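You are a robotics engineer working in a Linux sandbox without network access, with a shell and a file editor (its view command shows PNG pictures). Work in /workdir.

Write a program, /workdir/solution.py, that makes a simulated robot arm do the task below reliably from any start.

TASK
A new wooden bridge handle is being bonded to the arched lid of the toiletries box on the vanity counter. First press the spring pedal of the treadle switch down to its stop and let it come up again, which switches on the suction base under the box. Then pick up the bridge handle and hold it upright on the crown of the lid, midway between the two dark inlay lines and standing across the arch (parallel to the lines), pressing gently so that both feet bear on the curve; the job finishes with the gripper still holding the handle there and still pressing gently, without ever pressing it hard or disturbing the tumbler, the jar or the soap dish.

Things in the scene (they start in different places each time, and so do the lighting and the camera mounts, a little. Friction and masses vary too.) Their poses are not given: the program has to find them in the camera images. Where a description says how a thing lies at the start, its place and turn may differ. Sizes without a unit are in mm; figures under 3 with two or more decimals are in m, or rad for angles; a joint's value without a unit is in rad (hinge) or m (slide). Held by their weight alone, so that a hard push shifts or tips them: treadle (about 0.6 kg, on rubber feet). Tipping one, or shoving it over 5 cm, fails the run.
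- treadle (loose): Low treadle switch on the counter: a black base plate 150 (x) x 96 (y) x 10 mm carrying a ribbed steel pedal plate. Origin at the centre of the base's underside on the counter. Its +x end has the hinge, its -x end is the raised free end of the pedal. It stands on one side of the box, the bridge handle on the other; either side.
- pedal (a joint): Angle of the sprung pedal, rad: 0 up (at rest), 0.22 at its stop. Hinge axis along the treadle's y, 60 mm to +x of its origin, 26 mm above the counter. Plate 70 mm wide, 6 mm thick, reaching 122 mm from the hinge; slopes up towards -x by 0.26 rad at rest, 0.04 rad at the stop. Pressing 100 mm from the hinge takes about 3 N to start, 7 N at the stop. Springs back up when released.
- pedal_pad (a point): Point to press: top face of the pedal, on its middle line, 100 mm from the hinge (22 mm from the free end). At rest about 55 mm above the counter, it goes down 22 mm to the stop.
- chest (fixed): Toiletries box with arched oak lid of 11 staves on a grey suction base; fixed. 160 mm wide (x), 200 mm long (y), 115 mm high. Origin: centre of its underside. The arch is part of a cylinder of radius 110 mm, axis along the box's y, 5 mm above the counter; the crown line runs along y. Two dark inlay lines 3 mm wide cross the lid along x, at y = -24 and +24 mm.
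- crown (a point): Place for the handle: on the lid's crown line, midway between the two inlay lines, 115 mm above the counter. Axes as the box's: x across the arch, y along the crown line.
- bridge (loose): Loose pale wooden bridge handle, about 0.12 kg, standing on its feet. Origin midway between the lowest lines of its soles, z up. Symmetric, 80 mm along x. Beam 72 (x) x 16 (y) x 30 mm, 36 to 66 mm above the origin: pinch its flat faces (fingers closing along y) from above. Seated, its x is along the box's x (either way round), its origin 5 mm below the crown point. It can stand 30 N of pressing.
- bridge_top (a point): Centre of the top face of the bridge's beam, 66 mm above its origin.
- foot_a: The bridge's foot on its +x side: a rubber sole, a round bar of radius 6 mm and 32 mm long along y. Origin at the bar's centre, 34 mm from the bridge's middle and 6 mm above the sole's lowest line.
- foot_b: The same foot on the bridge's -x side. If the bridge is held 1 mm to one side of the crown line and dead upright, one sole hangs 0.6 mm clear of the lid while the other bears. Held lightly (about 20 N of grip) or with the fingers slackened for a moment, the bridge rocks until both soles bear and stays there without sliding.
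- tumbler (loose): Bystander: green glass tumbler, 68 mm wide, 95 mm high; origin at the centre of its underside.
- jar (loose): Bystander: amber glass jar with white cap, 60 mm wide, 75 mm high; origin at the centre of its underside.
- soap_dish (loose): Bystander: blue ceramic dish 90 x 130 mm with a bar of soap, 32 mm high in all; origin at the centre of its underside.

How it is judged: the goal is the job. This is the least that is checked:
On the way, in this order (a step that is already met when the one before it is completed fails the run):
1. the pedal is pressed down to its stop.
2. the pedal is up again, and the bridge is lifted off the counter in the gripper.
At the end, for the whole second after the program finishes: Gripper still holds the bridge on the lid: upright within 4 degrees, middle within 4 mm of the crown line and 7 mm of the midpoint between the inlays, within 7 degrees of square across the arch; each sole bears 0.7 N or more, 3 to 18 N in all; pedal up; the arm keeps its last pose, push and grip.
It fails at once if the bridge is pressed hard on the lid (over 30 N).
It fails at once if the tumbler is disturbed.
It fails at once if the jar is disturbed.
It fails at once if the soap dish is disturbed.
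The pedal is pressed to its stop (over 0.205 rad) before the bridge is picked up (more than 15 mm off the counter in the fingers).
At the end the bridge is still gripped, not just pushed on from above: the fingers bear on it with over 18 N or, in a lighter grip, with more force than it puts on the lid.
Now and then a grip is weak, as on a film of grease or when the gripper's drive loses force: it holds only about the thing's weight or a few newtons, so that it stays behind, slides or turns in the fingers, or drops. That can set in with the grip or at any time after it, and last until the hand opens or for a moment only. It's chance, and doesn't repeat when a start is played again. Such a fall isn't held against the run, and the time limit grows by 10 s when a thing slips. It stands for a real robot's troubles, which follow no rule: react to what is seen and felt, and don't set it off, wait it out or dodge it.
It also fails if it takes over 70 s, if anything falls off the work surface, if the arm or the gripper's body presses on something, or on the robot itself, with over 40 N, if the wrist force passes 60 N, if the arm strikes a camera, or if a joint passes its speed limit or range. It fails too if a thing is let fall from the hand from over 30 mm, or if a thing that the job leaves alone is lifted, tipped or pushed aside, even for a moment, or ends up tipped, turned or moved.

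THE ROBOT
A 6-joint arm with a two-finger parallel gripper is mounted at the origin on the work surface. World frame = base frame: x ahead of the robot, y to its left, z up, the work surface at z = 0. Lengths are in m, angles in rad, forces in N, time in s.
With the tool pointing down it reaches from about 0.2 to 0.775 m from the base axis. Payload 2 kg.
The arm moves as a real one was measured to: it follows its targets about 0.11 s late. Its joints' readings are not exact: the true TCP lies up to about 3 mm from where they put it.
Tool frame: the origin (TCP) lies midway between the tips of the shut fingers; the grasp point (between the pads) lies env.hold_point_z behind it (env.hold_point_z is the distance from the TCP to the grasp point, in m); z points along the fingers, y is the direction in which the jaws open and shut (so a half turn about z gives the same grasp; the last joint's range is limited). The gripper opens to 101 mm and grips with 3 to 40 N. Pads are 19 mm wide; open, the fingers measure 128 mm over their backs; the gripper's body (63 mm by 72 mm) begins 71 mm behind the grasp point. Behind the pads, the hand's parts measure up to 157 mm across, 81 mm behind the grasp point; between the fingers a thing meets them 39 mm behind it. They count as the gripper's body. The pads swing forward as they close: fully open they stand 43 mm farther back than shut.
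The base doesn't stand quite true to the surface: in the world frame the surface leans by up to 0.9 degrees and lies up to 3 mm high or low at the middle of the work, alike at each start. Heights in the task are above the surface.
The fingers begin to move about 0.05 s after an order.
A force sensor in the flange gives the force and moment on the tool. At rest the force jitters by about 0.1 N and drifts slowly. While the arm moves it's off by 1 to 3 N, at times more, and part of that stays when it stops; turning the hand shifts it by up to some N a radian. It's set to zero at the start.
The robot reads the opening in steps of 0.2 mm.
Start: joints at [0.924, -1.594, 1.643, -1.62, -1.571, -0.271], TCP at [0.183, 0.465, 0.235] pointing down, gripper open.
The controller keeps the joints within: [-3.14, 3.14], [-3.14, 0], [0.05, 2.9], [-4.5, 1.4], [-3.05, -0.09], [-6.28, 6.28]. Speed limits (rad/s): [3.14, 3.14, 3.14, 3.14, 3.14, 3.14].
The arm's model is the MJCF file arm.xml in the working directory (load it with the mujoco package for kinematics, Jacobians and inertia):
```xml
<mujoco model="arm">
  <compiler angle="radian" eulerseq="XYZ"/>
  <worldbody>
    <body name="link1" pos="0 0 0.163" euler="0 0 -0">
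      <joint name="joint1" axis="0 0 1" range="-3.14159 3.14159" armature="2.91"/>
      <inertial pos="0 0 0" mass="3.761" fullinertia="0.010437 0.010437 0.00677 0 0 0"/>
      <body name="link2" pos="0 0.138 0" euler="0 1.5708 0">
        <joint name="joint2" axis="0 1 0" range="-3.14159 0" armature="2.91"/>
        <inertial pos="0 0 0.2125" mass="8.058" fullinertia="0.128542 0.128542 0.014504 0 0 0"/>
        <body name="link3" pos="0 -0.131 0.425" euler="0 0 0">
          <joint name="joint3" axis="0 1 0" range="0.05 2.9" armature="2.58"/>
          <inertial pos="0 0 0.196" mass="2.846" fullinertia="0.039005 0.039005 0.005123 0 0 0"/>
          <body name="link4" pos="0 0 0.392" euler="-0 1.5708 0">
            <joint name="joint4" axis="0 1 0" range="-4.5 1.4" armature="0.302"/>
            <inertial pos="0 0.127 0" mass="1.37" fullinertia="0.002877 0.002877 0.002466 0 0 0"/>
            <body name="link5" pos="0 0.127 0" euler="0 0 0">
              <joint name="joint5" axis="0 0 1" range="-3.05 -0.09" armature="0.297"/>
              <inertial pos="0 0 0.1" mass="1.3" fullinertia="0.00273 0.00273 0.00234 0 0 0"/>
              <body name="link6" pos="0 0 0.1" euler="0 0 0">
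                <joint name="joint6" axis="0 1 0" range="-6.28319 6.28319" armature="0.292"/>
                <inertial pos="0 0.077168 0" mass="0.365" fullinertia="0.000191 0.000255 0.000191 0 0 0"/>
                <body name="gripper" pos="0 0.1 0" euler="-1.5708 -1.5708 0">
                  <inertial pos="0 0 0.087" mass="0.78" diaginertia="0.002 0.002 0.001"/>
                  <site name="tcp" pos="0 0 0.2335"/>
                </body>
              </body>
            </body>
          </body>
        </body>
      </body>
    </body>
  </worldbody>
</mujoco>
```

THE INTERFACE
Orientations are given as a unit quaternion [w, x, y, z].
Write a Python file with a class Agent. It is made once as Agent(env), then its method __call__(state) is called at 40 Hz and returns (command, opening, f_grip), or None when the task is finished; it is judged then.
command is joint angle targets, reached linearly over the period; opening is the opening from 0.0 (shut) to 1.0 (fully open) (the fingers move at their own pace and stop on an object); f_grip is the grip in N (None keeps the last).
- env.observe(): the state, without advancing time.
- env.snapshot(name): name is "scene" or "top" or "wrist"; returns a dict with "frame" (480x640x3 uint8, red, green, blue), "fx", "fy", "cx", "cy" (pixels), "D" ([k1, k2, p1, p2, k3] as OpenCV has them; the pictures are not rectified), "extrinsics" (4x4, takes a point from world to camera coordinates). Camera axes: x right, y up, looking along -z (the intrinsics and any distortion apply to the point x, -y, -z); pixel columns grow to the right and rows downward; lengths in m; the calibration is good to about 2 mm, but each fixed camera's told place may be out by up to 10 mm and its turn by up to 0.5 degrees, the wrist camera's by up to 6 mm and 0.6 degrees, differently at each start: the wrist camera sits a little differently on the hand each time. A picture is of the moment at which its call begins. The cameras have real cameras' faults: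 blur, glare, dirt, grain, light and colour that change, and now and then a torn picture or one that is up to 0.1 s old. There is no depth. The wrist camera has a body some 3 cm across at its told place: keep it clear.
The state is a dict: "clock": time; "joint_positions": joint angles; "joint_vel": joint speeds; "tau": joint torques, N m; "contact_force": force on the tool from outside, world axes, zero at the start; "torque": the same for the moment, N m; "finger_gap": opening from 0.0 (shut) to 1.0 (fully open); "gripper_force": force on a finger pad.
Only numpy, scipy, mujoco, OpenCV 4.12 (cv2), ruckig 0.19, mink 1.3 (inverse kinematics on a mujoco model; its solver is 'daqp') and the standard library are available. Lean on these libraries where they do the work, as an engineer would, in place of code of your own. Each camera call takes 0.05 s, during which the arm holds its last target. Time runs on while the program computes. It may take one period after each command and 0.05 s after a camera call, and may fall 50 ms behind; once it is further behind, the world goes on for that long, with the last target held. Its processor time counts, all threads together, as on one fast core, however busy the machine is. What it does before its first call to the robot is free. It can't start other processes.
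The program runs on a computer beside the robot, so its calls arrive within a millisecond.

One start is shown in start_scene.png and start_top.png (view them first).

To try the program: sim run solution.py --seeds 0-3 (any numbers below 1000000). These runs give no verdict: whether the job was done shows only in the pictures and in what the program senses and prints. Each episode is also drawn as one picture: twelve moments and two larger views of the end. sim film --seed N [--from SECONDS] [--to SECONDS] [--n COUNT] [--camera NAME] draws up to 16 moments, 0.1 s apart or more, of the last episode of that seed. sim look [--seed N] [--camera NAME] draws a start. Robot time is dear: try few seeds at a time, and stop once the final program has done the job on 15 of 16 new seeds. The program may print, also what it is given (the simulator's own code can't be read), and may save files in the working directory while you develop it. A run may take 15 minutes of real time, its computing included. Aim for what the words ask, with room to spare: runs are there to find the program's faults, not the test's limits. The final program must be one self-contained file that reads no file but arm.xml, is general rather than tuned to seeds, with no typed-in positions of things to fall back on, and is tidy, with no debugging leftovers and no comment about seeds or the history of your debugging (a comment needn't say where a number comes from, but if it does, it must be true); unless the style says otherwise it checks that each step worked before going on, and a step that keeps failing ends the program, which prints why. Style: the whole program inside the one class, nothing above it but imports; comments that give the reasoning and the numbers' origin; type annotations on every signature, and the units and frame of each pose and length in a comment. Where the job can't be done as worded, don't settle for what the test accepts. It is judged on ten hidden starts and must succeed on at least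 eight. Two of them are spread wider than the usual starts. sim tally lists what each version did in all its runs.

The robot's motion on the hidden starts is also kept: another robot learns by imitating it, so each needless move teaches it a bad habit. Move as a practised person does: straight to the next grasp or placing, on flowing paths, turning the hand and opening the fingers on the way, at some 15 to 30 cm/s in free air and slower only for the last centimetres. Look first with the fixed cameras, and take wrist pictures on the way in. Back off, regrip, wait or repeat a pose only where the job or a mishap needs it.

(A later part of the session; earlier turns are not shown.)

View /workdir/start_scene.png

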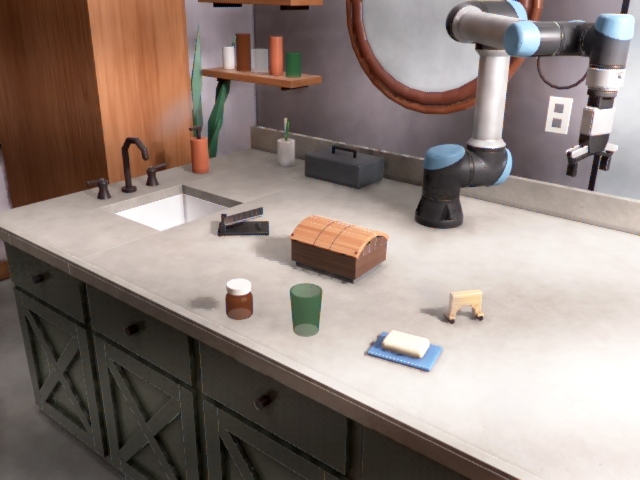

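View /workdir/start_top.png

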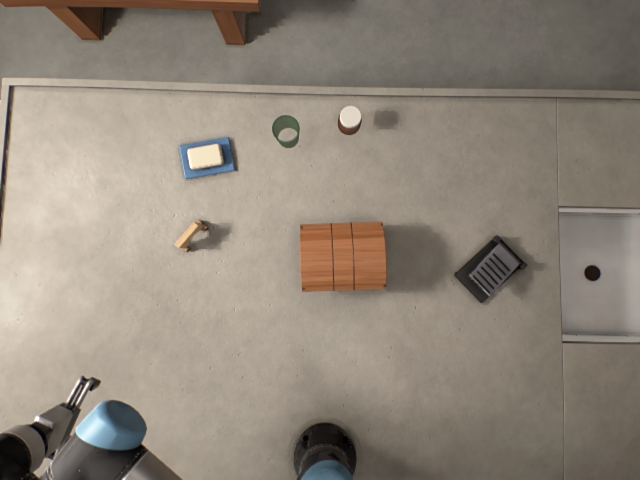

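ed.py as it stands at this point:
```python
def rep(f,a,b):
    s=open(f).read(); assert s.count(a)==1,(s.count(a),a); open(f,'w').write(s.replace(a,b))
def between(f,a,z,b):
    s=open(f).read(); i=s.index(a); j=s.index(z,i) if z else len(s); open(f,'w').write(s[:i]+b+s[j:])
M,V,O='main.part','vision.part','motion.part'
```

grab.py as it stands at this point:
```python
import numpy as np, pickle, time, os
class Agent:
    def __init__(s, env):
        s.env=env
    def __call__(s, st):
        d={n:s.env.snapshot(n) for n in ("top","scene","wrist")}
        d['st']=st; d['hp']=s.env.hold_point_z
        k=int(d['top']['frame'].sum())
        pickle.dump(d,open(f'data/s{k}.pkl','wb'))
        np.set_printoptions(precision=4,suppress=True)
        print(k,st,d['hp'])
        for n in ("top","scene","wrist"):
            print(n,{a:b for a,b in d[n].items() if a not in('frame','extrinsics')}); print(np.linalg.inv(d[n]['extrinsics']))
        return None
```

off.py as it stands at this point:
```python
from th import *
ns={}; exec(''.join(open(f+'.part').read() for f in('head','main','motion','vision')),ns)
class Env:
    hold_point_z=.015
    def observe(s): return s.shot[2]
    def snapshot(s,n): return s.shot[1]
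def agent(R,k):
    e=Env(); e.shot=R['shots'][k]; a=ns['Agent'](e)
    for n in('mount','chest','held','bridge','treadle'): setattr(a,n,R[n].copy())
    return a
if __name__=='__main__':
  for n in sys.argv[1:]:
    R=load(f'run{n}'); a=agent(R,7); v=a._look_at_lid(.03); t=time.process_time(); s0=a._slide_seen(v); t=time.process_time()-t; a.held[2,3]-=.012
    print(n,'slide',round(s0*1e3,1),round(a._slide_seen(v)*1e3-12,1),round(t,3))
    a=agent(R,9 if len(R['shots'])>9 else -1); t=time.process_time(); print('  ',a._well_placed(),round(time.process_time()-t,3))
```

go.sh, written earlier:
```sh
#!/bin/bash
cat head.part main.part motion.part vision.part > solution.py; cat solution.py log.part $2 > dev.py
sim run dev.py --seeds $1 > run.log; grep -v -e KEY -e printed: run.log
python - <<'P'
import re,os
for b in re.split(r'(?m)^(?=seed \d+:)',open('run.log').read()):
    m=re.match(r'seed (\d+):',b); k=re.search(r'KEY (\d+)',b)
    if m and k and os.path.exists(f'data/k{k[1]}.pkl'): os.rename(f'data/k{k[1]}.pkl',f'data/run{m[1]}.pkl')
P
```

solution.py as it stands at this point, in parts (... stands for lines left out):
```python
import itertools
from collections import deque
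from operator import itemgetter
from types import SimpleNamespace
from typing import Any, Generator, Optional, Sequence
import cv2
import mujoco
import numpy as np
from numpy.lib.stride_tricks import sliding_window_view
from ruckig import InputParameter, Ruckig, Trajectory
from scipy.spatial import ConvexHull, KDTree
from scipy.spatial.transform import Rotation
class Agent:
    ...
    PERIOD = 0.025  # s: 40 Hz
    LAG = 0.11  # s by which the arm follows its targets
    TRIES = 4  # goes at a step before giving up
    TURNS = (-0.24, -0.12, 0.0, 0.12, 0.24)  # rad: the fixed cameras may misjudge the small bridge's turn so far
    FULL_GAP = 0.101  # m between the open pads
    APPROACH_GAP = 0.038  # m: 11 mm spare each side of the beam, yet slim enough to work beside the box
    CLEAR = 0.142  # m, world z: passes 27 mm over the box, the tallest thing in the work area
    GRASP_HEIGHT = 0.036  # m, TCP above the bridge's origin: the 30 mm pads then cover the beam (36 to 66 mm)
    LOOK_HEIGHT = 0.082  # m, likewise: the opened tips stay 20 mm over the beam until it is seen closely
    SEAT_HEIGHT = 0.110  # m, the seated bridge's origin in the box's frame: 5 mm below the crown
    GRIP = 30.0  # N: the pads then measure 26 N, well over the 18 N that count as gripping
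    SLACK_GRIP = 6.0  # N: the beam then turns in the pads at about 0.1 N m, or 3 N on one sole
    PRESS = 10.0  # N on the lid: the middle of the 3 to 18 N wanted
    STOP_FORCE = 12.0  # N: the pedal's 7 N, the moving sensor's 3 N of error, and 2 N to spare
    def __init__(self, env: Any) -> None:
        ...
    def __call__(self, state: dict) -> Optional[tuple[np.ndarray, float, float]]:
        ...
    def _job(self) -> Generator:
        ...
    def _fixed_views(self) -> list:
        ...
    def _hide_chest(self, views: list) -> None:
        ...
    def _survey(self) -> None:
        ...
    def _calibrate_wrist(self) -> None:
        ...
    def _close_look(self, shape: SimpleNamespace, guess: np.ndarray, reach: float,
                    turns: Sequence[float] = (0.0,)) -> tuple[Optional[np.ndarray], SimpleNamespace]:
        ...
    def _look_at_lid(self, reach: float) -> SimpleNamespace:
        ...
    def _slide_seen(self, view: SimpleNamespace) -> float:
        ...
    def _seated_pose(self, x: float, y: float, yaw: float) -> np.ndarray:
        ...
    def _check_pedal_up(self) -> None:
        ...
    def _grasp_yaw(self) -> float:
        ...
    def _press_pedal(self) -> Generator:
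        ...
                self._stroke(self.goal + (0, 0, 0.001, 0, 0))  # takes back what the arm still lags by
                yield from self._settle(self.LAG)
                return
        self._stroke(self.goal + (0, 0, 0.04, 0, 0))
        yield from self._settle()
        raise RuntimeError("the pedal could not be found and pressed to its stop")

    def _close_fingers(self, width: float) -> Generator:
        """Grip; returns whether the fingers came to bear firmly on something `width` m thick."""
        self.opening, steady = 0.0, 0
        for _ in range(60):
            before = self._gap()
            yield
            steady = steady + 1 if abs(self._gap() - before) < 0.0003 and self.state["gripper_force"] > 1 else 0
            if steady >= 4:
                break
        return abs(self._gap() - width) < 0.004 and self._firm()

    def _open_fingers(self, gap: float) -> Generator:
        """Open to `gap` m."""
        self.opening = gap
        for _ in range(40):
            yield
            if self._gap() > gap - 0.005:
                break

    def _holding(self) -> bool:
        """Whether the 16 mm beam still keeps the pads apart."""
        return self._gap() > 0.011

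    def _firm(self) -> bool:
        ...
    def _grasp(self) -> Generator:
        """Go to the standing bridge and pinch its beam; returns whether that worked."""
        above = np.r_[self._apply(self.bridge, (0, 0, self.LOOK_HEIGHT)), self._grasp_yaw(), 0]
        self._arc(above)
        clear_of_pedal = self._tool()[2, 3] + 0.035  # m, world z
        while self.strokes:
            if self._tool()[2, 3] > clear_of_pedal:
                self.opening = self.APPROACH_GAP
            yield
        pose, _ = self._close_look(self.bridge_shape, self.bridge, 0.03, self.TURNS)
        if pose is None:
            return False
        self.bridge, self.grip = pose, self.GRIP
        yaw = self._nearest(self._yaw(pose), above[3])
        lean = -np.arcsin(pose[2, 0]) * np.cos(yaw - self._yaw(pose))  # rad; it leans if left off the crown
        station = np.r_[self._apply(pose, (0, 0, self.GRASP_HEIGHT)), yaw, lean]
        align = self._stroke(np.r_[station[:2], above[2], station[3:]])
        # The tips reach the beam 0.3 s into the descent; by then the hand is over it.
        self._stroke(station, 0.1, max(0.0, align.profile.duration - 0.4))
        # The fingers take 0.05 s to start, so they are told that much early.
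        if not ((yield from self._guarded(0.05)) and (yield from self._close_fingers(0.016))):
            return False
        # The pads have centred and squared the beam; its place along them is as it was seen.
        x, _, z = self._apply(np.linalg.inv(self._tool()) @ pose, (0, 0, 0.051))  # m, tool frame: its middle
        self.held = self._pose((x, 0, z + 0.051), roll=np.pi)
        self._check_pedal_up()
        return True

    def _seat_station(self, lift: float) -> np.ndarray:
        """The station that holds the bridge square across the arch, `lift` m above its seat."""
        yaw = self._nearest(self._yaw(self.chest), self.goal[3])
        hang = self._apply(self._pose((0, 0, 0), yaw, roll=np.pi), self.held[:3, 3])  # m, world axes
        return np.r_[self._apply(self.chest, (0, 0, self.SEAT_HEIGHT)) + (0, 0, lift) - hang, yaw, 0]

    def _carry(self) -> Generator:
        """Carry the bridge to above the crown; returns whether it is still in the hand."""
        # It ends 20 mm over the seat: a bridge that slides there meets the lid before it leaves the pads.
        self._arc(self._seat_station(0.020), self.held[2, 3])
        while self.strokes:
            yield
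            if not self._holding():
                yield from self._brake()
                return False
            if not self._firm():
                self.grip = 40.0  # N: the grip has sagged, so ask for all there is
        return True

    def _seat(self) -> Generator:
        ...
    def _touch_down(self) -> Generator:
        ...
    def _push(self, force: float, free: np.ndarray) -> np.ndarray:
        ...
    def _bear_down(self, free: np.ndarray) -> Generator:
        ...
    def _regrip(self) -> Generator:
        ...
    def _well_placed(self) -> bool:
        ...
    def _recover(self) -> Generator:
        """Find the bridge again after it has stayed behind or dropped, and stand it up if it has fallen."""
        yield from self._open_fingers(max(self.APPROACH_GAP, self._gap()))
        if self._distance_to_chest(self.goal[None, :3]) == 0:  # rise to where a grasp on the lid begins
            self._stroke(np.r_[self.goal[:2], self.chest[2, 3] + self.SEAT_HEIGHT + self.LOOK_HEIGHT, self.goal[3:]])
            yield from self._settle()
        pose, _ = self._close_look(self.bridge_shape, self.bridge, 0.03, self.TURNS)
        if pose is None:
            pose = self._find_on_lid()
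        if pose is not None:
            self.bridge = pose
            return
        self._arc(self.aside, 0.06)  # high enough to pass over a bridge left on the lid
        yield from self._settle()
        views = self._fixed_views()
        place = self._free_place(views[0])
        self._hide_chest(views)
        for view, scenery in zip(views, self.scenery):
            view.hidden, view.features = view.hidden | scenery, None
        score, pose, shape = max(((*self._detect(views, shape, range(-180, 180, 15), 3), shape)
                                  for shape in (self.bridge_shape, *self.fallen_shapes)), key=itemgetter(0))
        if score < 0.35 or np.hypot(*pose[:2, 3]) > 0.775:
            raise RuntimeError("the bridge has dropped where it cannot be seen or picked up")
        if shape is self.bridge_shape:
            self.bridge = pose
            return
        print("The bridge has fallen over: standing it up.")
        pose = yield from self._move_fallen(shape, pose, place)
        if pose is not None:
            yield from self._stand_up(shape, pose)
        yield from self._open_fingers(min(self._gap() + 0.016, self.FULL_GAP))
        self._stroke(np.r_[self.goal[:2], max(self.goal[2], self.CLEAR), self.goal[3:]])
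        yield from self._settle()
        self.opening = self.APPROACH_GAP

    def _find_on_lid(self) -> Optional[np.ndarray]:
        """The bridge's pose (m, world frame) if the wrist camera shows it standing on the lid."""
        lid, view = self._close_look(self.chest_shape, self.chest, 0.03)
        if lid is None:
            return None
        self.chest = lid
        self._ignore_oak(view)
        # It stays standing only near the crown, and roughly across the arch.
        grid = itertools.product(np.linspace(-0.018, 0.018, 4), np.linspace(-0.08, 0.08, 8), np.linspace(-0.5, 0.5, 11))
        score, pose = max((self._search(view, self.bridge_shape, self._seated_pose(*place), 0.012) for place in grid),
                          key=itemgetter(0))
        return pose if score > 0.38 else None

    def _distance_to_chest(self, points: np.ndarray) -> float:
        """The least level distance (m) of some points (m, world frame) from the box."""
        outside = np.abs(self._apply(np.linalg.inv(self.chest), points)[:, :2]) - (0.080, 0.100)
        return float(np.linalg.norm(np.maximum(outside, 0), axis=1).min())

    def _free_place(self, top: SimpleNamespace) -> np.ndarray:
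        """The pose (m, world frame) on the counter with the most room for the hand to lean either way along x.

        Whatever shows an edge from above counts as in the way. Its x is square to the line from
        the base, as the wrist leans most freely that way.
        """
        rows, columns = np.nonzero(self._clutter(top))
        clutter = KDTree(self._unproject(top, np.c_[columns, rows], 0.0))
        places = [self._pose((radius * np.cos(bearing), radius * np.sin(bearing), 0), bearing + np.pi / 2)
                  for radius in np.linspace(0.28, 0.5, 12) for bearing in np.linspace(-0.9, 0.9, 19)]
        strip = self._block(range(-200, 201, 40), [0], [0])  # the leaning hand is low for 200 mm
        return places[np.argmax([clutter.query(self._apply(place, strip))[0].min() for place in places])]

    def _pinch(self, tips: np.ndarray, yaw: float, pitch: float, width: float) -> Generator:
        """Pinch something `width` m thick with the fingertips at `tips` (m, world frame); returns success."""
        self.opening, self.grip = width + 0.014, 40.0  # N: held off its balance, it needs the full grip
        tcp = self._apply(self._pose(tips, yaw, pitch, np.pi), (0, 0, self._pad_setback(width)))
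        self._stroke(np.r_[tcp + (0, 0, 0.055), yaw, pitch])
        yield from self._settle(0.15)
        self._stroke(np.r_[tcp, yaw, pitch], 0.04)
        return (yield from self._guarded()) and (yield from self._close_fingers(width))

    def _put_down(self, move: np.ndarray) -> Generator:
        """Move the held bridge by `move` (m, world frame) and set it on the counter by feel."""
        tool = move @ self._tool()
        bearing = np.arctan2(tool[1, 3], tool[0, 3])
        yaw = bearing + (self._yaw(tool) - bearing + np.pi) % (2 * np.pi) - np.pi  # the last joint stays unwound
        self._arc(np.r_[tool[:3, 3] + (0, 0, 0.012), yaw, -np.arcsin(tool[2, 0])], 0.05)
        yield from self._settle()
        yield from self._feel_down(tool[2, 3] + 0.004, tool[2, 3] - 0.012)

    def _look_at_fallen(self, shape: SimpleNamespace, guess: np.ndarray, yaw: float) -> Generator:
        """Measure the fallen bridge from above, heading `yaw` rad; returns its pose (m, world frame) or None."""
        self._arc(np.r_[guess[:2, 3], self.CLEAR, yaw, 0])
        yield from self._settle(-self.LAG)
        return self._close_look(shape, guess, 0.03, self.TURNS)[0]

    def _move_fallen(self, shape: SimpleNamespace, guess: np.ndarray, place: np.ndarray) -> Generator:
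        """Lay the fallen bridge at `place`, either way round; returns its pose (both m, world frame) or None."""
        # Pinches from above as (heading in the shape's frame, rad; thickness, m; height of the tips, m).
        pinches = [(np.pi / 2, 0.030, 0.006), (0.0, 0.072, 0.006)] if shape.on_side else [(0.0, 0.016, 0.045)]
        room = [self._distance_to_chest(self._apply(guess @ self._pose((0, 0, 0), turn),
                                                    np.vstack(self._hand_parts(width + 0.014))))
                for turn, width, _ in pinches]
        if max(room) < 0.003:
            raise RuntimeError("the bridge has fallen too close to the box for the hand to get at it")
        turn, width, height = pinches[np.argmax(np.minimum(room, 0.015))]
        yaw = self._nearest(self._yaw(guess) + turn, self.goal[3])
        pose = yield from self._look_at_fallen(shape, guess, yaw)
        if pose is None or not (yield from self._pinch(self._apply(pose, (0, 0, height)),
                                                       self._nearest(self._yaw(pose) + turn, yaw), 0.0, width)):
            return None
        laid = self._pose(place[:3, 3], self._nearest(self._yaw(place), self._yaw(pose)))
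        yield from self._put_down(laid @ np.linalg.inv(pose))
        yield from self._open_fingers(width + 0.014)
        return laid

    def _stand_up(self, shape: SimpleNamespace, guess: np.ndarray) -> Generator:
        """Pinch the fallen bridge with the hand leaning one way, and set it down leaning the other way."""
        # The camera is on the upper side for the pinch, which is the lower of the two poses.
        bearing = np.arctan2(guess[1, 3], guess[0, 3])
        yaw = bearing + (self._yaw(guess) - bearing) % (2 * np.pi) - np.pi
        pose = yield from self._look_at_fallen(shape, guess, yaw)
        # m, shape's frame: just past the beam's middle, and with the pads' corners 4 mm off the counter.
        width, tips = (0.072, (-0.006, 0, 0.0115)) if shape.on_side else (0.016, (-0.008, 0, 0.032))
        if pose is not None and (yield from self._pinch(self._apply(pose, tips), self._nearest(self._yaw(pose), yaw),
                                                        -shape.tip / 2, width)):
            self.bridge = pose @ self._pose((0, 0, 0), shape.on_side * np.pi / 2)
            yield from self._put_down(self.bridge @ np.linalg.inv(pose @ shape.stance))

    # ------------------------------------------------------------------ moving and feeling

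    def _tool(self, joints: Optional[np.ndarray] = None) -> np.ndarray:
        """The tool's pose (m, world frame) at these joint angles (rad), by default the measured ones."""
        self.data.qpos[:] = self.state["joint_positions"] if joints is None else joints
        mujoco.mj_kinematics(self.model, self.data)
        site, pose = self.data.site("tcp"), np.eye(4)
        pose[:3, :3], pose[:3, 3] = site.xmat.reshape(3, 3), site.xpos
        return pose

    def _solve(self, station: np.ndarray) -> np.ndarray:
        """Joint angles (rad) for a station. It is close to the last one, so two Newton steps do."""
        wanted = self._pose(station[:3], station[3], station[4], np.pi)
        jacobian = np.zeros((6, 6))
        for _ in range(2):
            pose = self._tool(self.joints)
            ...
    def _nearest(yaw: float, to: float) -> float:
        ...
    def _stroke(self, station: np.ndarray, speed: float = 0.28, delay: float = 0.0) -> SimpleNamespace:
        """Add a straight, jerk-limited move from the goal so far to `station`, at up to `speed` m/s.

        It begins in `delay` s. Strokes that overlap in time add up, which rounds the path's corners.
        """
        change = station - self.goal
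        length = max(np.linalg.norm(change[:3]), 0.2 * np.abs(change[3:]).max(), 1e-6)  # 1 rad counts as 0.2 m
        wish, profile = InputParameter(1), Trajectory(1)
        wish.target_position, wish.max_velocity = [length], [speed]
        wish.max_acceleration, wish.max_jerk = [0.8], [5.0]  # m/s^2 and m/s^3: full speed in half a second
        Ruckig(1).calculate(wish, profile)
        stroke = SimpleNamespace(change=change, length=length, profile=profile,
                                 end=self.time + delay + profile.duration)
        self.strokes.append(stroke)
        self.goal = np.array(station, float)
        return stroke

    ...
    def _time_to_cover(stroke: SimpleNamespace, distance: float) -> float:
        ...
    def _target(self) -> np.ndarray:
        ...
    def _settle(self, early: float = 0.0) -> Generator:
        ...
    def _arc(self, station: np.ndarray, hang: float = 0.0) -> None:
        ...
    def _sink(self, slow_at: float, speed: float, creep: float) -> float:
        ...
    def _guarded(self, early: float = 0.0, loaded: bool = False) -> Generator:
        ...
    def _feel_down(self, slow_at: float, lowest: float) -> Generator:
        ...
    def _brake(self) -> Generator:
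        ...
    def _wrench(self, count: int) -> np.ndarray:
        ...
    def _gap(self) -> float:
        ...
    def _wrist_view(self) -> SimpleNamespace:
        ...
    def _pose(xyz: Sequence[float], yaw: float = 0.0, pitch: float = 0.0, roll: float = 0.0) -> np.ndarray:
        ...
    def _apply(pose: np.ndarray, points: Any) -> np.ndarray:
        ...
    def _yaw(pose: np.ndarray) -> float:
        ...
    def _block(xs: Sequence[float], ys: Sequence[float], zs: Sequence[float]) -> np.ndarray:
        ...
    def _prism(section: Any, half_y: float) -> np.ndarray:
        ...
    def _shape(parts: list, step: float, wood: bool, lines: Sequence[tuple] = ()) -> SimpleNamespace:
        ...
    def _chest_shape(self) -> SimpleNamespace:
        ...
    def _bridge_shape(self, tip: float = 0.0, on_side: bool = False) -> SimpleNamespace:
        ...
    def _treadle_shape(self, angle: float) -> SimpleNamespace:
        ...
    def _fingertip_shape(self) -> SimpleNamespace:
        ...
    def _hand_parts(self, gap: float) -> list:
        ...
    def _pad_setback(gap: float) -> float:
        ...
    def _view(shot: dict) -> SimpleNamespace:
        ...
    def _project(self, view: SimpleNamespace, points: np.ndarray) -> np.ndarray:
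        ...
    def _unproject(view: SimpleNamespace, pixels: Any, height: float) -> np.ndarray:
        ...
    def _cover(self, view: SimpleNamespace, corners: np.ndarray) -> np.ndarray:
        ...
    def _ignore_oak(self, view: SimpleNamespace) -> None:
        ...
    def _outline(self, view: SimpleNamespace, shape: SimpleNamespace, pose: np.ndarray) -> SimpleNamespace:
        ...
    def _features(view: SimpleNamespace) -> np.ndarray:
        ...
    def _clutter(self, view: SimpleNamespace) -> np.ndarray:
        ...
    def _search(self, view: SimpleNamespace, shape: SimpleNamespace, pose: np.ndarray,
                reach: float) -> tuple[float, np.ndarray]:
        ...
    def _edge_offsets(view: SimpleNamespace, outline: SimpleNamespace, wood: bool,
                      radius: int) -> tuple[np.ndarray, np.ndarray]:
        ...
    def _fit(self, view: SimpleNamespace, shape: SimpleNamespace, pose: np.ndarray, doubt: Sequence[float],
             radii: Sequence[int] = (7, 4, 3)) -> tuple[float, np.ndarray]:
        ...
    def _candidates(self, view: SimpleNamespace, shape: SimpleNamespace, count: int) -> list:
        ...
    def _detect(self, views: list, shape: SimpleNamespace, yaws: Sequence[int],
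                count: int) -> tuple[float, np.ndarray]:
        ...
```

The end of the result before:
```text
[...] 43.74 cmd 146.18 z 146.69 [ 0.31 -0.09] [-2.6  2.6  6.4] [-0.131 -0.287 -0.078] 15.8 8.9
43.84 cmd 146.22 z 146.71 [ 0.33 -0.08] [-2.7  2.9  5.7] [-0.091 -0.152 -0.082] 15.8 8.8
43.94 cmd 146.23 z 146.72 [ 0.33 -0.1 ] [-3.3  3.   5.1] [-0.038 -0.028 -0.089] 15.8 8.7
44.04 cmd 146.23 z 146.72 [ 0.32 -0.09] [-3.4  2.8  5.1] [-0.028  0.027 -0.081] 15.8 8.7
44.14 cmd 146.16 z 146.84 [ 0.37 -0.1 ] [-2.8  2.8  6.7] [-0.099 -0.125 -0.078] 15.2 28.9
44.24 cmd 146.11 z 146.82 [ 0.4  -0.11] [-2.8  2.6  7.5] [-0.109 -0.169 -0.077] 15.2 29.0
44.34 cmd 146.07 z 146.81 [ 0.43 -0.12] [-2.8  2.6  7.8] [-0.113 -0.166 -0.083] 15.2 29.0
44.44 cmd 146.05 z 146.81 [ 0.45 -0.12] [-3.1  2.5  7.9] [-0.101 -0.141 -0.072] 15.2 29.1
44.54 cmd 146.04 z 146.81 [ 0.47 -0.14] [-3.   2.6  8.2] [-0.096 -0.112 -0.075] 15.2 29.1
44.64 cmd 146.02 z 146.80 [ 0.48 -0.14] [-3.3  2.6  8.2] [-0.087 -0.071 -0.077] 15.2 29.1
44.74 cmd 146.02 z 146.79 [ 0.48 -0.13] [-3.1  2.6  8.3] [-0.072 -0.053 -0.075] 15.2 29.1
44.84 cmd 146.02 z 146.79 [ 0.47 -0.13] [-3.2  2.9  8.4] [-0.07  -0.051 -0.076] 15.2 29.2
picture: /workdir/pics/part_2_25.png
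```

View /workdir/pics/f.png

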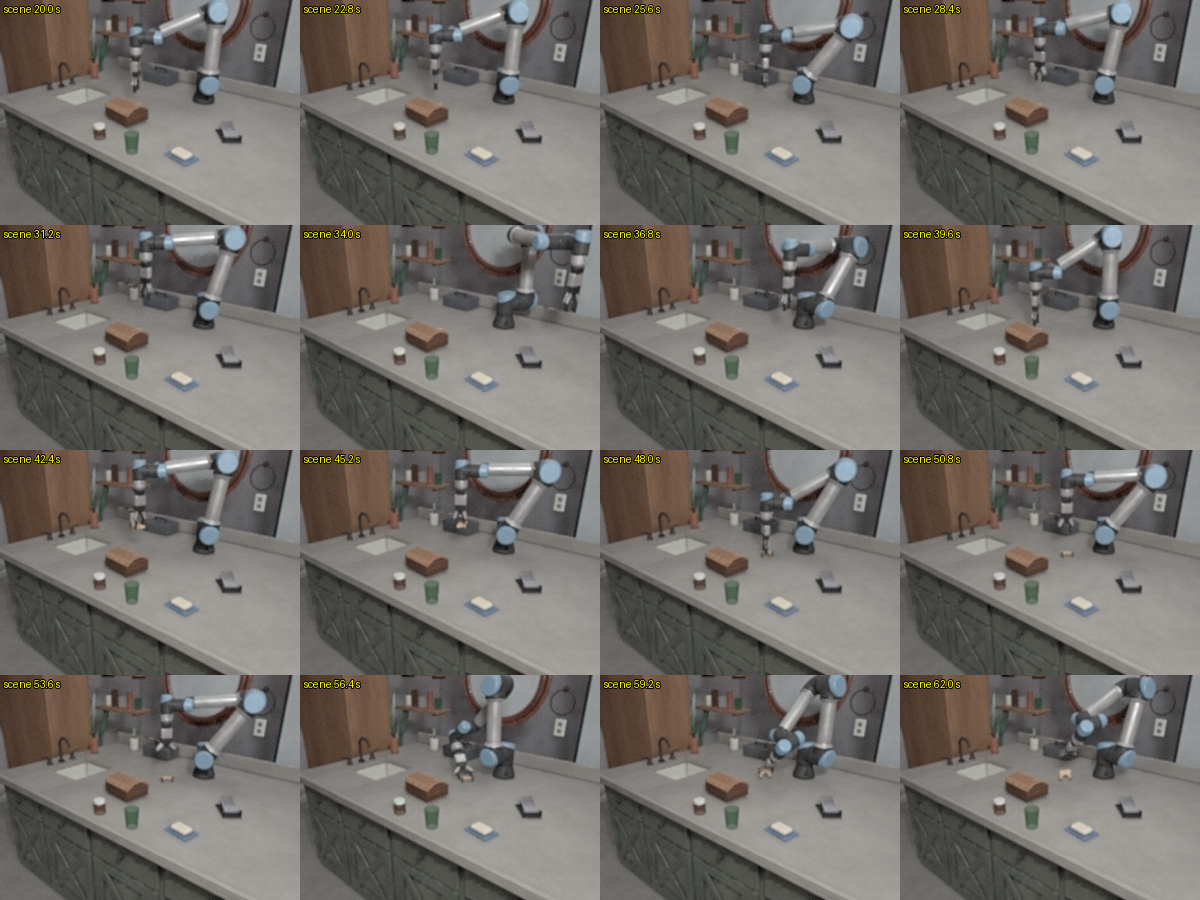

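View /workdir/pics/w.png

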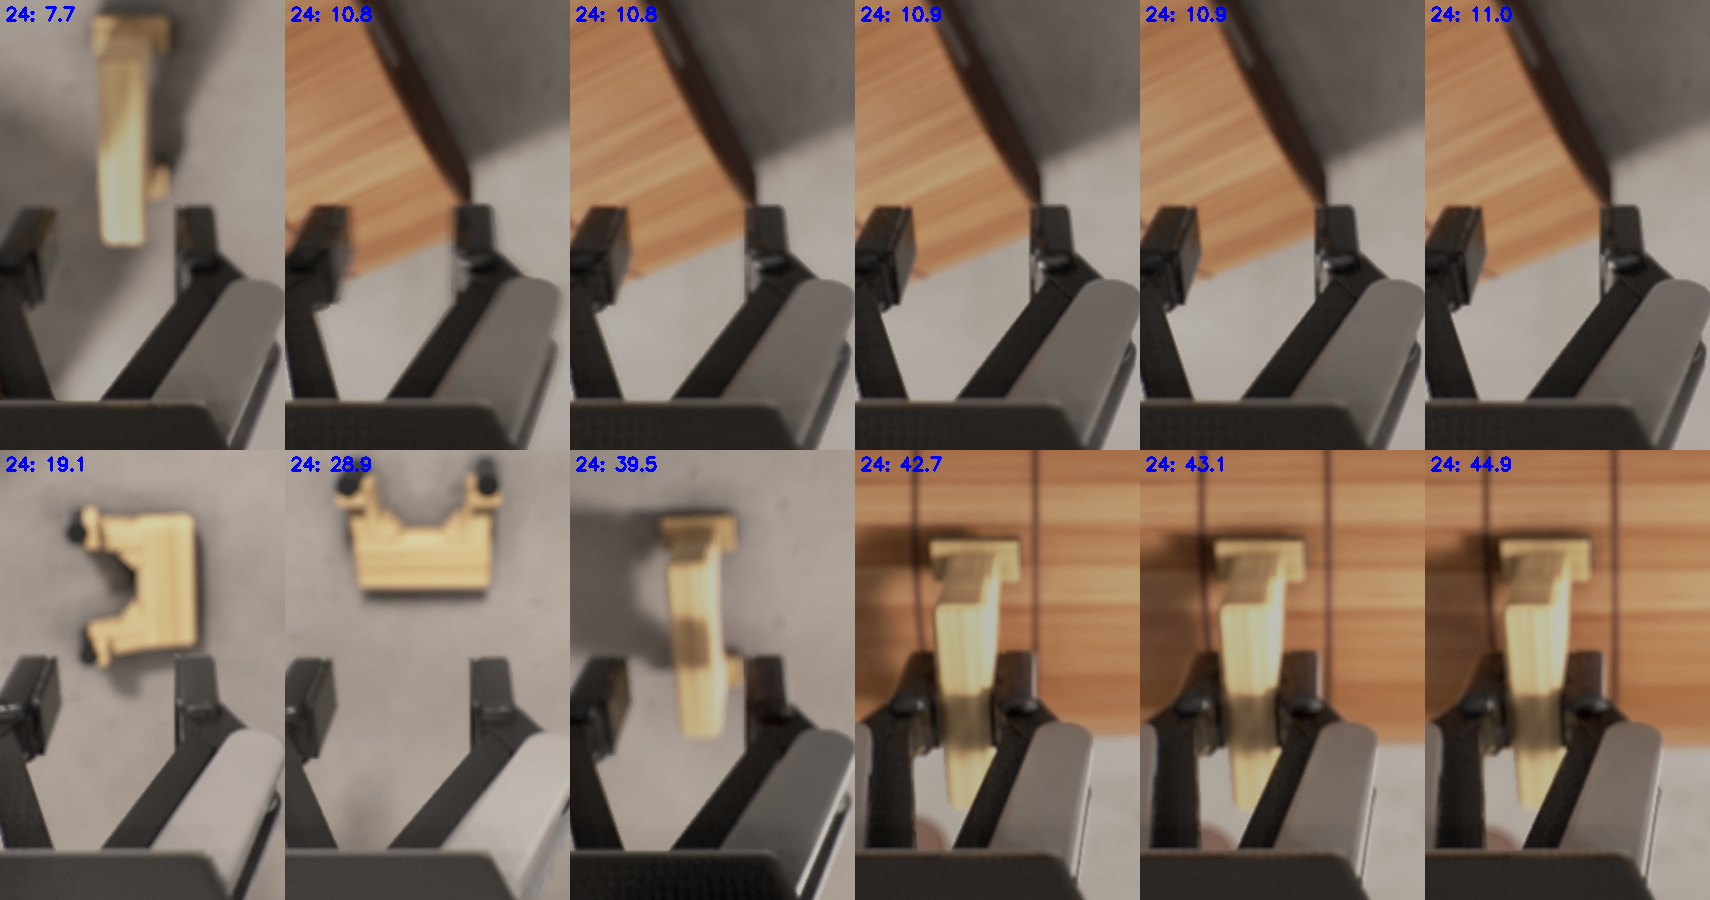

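```bash
cd /workdir; python - <<'E'
from ed import *
between(M,"    def _close_fingers(","    def _open_fingers",'''    def _close_fingers(self, width: float) -> Generator:
        """Grip; returns whether the fingers came to bear firmly on something `width` m thick."""
        for _ in range(self.TRIES):
            self.opening, steady = 0.0, 0
            for _ in range(40):
                before = self._gap()
                yield
                steady = steady + 1 if abs(self._gap() - before) < 0.0003 and self.state["gripper_force"] > 1 else 0
                if steady >= 4:
                    break
            if abs(self._gap() - width) > 0.004:
                return False
            if self._firm():
                return True
            print("The grip is weak: closing again.")
            yield from self._open_fingers(width + 0.014)
        return False

''')
rep(M,'''        if not ((yield from self._guarded(0.05)) and (yield from self._close_fingers(0.016))):
            return False
''','''        if not (yield from self._guarded(0.05)):
            return False
        self.opening = 0.0
        yield
        self._check_pedal_up()  # in the time that the fingers take to close
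        if not (yield from self._close_fingers(0.016)):
            return False
''')
rep(M,"roll=np.pi)\n        self._check_pedal_up()\n","roll=np.pi)\n")
rep(M,"        align = self._stroke(",'''        if self._room(pose, self.APPROACH_GAP) < 0.004 and pose[2, 3] < self.SEAT_HEIGHT / 2:
            self.opening = 0.026  # m: close beside the box, the hand goes in slimmer
        align = self._stroke(''')
rep(M,"    def _free_place(",'''    def _room(self, pose: np.ndarray, gap: float) -> float:
        """Level distance (m) from the box of a hand open by `gap` m, over and in line with a pose (world frame)."""
        return self._distance_to_chest(self._apply(pose, np.vstack(self._hand_parts(gap))))

    def _free_place(''')
between(M,"        room = [self._distance","        if max(room)",'''        room = [self._room(guess @ self._pose((0, 0, 0), turn), width + 0.014) for turn, width, _ in pinches]
''')
between(M,"    def _put_down(","    def _look_at_fallen",'''    def _put_down(self, move: np.ndarray) -> Generator:
        """Move the held bridge by `move` (m, world frame), set it down by feel and let go; returns success."""
        tool, width = move @ self._tool(), self._gap()
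        yaw = self.goal[3] + (self._yaw(tool) - self.goal[3] + np.pi) % (2 * np.pi) - np.pi
        self._arc(np.r_[tool[:3, 3] + (0, 0, 0.012), yaw, -np.arcsin(tool[2, 0])], 0.04)
        if not (yield from self._follow_loaded()):
            return False
        yield from self._feel_down(tool[2, 3] + 0.004, tool[2, 3] - 0.012)
        yield from self._open_fingers(width + 0.014)
        return True

''')
between(M,"        while self.strokes:\n            yield\n            if not self._holding():","            if not self._holding():",'''        return (yield from self._follow_loaded())

    def _follow_loaded(self) -> Generator:
        """Let the strokes run while minding the grip; stops and returns False if the bridge gets away."""
        while self.strokes:
            yield
''')
between(M,"        pose = yield from self._look_at_fallen(shape, guess, yaw)\n        if pose is None or","    def _stand_up",'''        for _ in range(self.TRIES):  # if it slips out, it most likely stays where it lay
            pose = yield from self._look_at_fallen(shape, guess, yaw)
            if pose is None:
                break
            yaw = self._nearest(self._yaw(pose) + turn, yaw)
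            laid = self._pose(place[:3, 3], self._nearest(self._yaw(place), self._yaw(pose)))
            if ((yield from self._pinch(self._apply(pose, (0, 0, height)), yaw, 0.0, width))
                    and (yield from self._put_down(laid @ np.linalg.inv(pose)))):
                return laid
            yield from self._open_fingers(width + 0.014)
        return None

''')
between(M,"    def _stand_up",None,'''    def _stand_up(self, shape: SimpleNamespace, guess: np.ndarray) -> Generator:
        """Right the bridge that lies near `guess` (m, world frame); returns success.

        The hand pinches it leaning one way and sets it down leaning as far the other way.
        """
        # The camera is on the upper side for the pinch, which is the lower of the two poses.
        bearing = np.arctan2(guess[1, 3], guess[0, 3])
        yaw = bearing + (self._yaw(guess) - bearing) % (2 * np.pi) - np.pi
        pose = yield from self._look_at_fallen(shape, guess, yaw)
        if pose is None:
            return False
        # m, shape's frame: just past the beam's middle, and with the pads' corners 4 mm or more off the counter.
        width, tips = (0.072, (-0.006, 0, 0.0115)) if shape.on_side else (0.016, (-0.008, 0, 0.032))
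        self.bridge = pose @ self._pose((0, 0, 0), shape.on_side * np.pi / 2)
        yaw = self._nearest(self._yaw(pose), yaw)
        stands = ((yield from self._pinch(self._apply(pose, tips), yaw, -shape.tip / 2, width))
                  and (yield from self._put_down(self.bridge @ np.linalg.inv(pose @ shape.stance))))
        yield from self._open_fingers(width + 0.014)
        self._stroke(np.r_[self.goal[:2], self.CLEAR, self.goal[3:]])
        yield from self._settle(0.2)
        self.opening = self.APPROACH_GAP
        return stands

''')
between(M,"        self._arc(self.aside, 0.06)","    def _find_on_lid",'''        for _ in range(2):  # there is no time for a third round
            self._arc(self.aside, 0.06)  # high enough to pass over a bridge left on the lid
            yield from self._settle()
            views = self._fixed_views()
            place = self._free_place(views[0])
            pose, shape = self._find_on_counter(views)
            if shape is self.bridge_shape:
                self.bridge, self.opening = pose, self.APPROACH_GAP
                return
            print("The bridge has fallen over: standing it up.")
            pose = yield from self._move_fallen(shape, pose, place)
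            if pose is not None and (yield from self._stand_up(shape, pose)):
                return
        raise RuntimeError("the fallen bridge could not be stood up")

    def _find_on_counter(self, views: list) -> tuple[np.ndarray, SimpleNamespace]:
        """Pose (m, world frame) and shape of the dropped bridge, standing or fallen, from the fixed views."""
        self._hide_chest(views)
        for view, scenery in zip(views, self.scenery):
            view.hidden, view.features = view.hidden | scenery, None
        score, pose, shape = max(((*self._detect(views, shape, range(-180, 180, 15), 3), shape)
                                  for shape in (self.bridge_shape, *self.fallen_shapes)), key=itemgetter(0))
        if score < 0.35 or np.hypot(*pose[:2, 3]) > 0.775:
            raise RuntimeError("the bridge has dropped where it cannot be seen or picked up")
        return pose, shape

''')
rep(M,"self._stroke(np.r_[tcp, yaw, pitch], 0.04)","self._stroke(np.r_[tcp, yaw, pitch], 0.06)")
rep(O,"        length = max(np.linalg.norm(change[:3]), 0.2 * np.abs(change[3:]).max(), 1e-6)  # 1 rad counts as 0.2 m\n","        # A radian of yaw counts as 0.2 m; one of pitch swings the wrist, 0.33 m behind the TCP.\n        length = max(np.linalg.norm(change[:3]), 0.2 * abs(change[3]), 0.33 * abs(change[4]), 1e-6)\n")
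E
cat > wig.part <<'E'
    def _bear_down(s,free):
        s.free=free; return (yield from Base._bear_down(s,free))
    def _job(s):
        s.notes=[]; yield from Base._job(s)
        R=Rotation.from_euler('z',-s.goal[3]).as_matrix(); out=[]
        def tau():
            w=s._wrench(8)-s.free; return round(float((R@w[3:])[1]+.3185*(R@w[:3])[0]),2)
        out.append(tau())
        for a in (.025,-.025):
            d=a-s.goal[4]; x=s.goal.copy(); x[4]=a; x[:2]-=.015*d*R[0,:2]; s._stroke(x,.015)
            for _ in range(int(abs(d)*900)+16):
                s._push(10,s.free); yield
            out.append(tau())
        print('TAU final, +rock, -rock',out)
E
./go.sh 9-10 wig.part | grep -e TAU -e SEEN -e ^seed.*ran; ./go.sh 21 wig.part | grep -e TAU -e SEEN
sim run grab.py --seeds 100-139 > g.log; cat > od.py <<'E'
from off import *
import re,os
ks=re.findall(r"^\s+(\d+) \{'clock",open('g.log').read(),re.M); ims=[]
for i,k in enumerate(ks):
    d=load('s'+k); e=Env(); e.observe=lambda:d['st']; e.snapshot=lambda n:d[n]; a=ns['Agent'](e); S=[]; f=a._detect
    def g(*x): r=f(*x); S.append(round(r[0],2)); return r
    a._detect=g
    try: a._survey(); a._calibrate_wrist(); err=''
    except RuntimeError as x: err=x
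    print(100+i,S[:3],desc(a.mount)[:3],'room',round(a._room(a.bridge,.038)*1e3),'tread',desc(a.treadle)[[0,1,3]],err)
    ims.append(cv2.resize(draw(A._view(d['top']),[(C,a.chest),(B,a.bridge),(T,a.treadle)],1)[110:350,100:570],None,fx=.8,fy=.8,interpolation=cv2.INTER_AREA))
sheet(ims,5)
E
OMP_NUM_THREADS=1 python od.py
```

View /workdir/pics/w.png

```text
seed 9: ran (20.29 s, 0.42 s of it while the program computed)
    SEEN -0.0 0.1 y -0.1 yaw 0.0 0.46
    TAU final, +rock, -rock [0.1, -0.39, 0.36]
seed 10: ran (17.74 s, 0.39 s of it while the program computed)
    SEEN 0.2 -0.3 y -0.0 yaw -180.0 0.55
    TAU final, +rock, -rock [-0.05, 0.13, 0.12]
    SEEN 0.1 -0.4 y 0.2 yaw -180.0 0.52
    TAU final, +rock, -rock [-0.05, -0.32, 0.51]
100 [0.59, 0.55, 0.65] [3.9 0.4 2.8] room 52 tread [ 425.6 -431.7  -14.7] 
101 [0.82, 0.75, 0.73] [ 2.8 -0.4  4. ] room 115 tread [558.7 339.2   2.7] 
102 [0.78, 0.73, 0.75] [-0.8  0.8 -4.1] room 339 tread [434.9 288.5   8. ] 
103 [0.78, 0.44, 0.72] [ 3.  -2.6  1.7] room 9 tread [ 522.5 -290.4    3.2] 
104 [0.76, 0.75, 0.66] [3.2 1.5 3.4] room 125 tread [ 425.4 -409.7  -22.3] 
105 [0.77, 0.74, 0.76] [-0.6 -5.1  2.5] room 257 tread [431.2 267.4  21.6] 
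106 [0.8, 0.73, 0.72] [-0.5 -0.4  3.9] room 176 tread [ 450.1 -260.6    0.1] 
107 [0.78, 0.63, 0.76] [ 0.8 -1.4 -0.2] room 86 tread [498.7 199.4 -43.8] 
108 [0.82, 0.81, 0.78] [ 4.9  0.7 -0.8] room 203 tread [449.6 258.9 -14.4] 
109 [0.78, 0.72, 0.7] [-1.2 -5.5  1.8] room 211 tread [ 454.7 -304.2  -22. ] 
110 [0.72, 0.7, 0.67] [3.2 0.  5.2] room 157 tread [ 466.8 -250.5  -14.6] 
111 [0.78, 0.68, 0.64] [ 2.2 -1.   2.7] room 218 tread [ 411.9 -473.4  -14.1] 
112 [0.74, 0.7, 0.7] [-0.4 -3.3  2.8] room 172 tread [ 547.6 -363.1   -2.9] 
113 [0.78, 0.72, 0.76] [-4.5 -0.6  0.6] room 93 tread [470.7 295.6  -2.5] 
114 [0.8, 0.74, 0.66] [ 2.9  0.2 -1. ] room 312 tread [ 448.7 -329.1  -36.7] 
115 [0.7, 0.74, 0.67] [-1.   0.5 -4.8] room 271 tread [398.4 305.6 -29.9] 
116 [0.81, 0.63, 0.77] [-4.4  3.3 -0.3] room 133 tread [451.6 292.6 -13.4] 
117 [0.71, 0.7, 0.77] [-0.7 -0.1 -4.2] room 197 tread [487.2 211.9  -9.1] 
118 [0.69, 0.77, 0.7] [ 0.1  2.1 -0.7] room 409 tread [467.5 346.4  16.9] 
119 [0.74, 0.69, 0.66] [ 5.7 -1.4  5.2] room 126 tread [ 406.7 -185.9   45.5] 
120 [0.74, 0.66, 0.67] [-0.3  3.  -0. ] room 234 tread [ 566.6 -289.1   -1.9] 
121 [0.71, 0.7, 0.74] [-3.3 -3.6  3.1] room 170 tread [470.9 296.5   9.2] 
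122 [0.72, 0.71, 0.64] [ 2.7 -0.8 -1.4] room 176 tread [ 426.  -232.8   30.8] 
123 [0.59, 0.7, 0.77] [1.  0.9 4.2] room 135 tread [378.3 390.  -17. ] 
124 [0.76, 0.74, 0.75] [ 4.6 -0.3  0.2] room 98 tread [ 569.7 -270.6   -5.3] 
125 [0.72, 0.7, 0.73] [-0.1 -2.   2.2] room 143 tread [496.3 432.4  15.1] 
126 [0.76, 0.72, 0.65] [1.8 2.  1.1] room 88 tread [ 461.7 -351.9  -38.8] 
127 [0.76, 0.82, 0.73] [2.4 2.1 0.1] room 303 tread [ 556.3 -293.3  -22.1] 
128 [0.65, 0.61, 0.65] [-4.  -3.3  1.2] room 211 tread [ 606.  -248.1  -11.9] 
129 [0.77, 0.73, 0.73] [3.  2.5 0.2] room 307 tread [443.1 460.9  28.3] 
130 [0.75, 0.68, 0.66] [ 3.6 -5.1  1.3] room 255 tread [ 458.5 -270.1    8. ] 
131 [0.71, 0.66, 0.63] [-1.5  2.3 -0.4] room 287 tread [ 401.8 -210.1   -3.2] 
132 [0.8, 0.72, 0.73] [-0.4 -2.1  3.7] room 124 tread [ 541.8 -363.9    6.6] 
133 [0.67, 0.67, 0.73] [-3.8  0.1  2.9] room 99 tread [421.1 377.4  30.3] 
134 [0.6, 0.65, 0.53] [-2.1  4.2 -1.7] room 341 tread [ 386.  -459.5  -29.6] 
135 [0.8, 0.77, 0.73] [ 2.8  2.1 -3.2] room 150 tread [ 567.8 -255.1  -20.4] 
136 [0.76, 0.71, 0.76] [-0.9  4.9 -1. ] room 64 tread [562.6 310.6 -22.7] 
137 [0.82, 0.7, 0.62] [-4.9 -1.9  0. ] room 214 tread [ 456.6 -349.    37.2] 
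138 [0.7, 0.7, 0.74] [-2.4  7.1  2.2] room 296 tread [475.6 278.1 -22.5] 
139 [0.66, 0.53, 0.73] [3.2 1.5 4. ] room 56 tread [479.9 233.1  -7.9]
```

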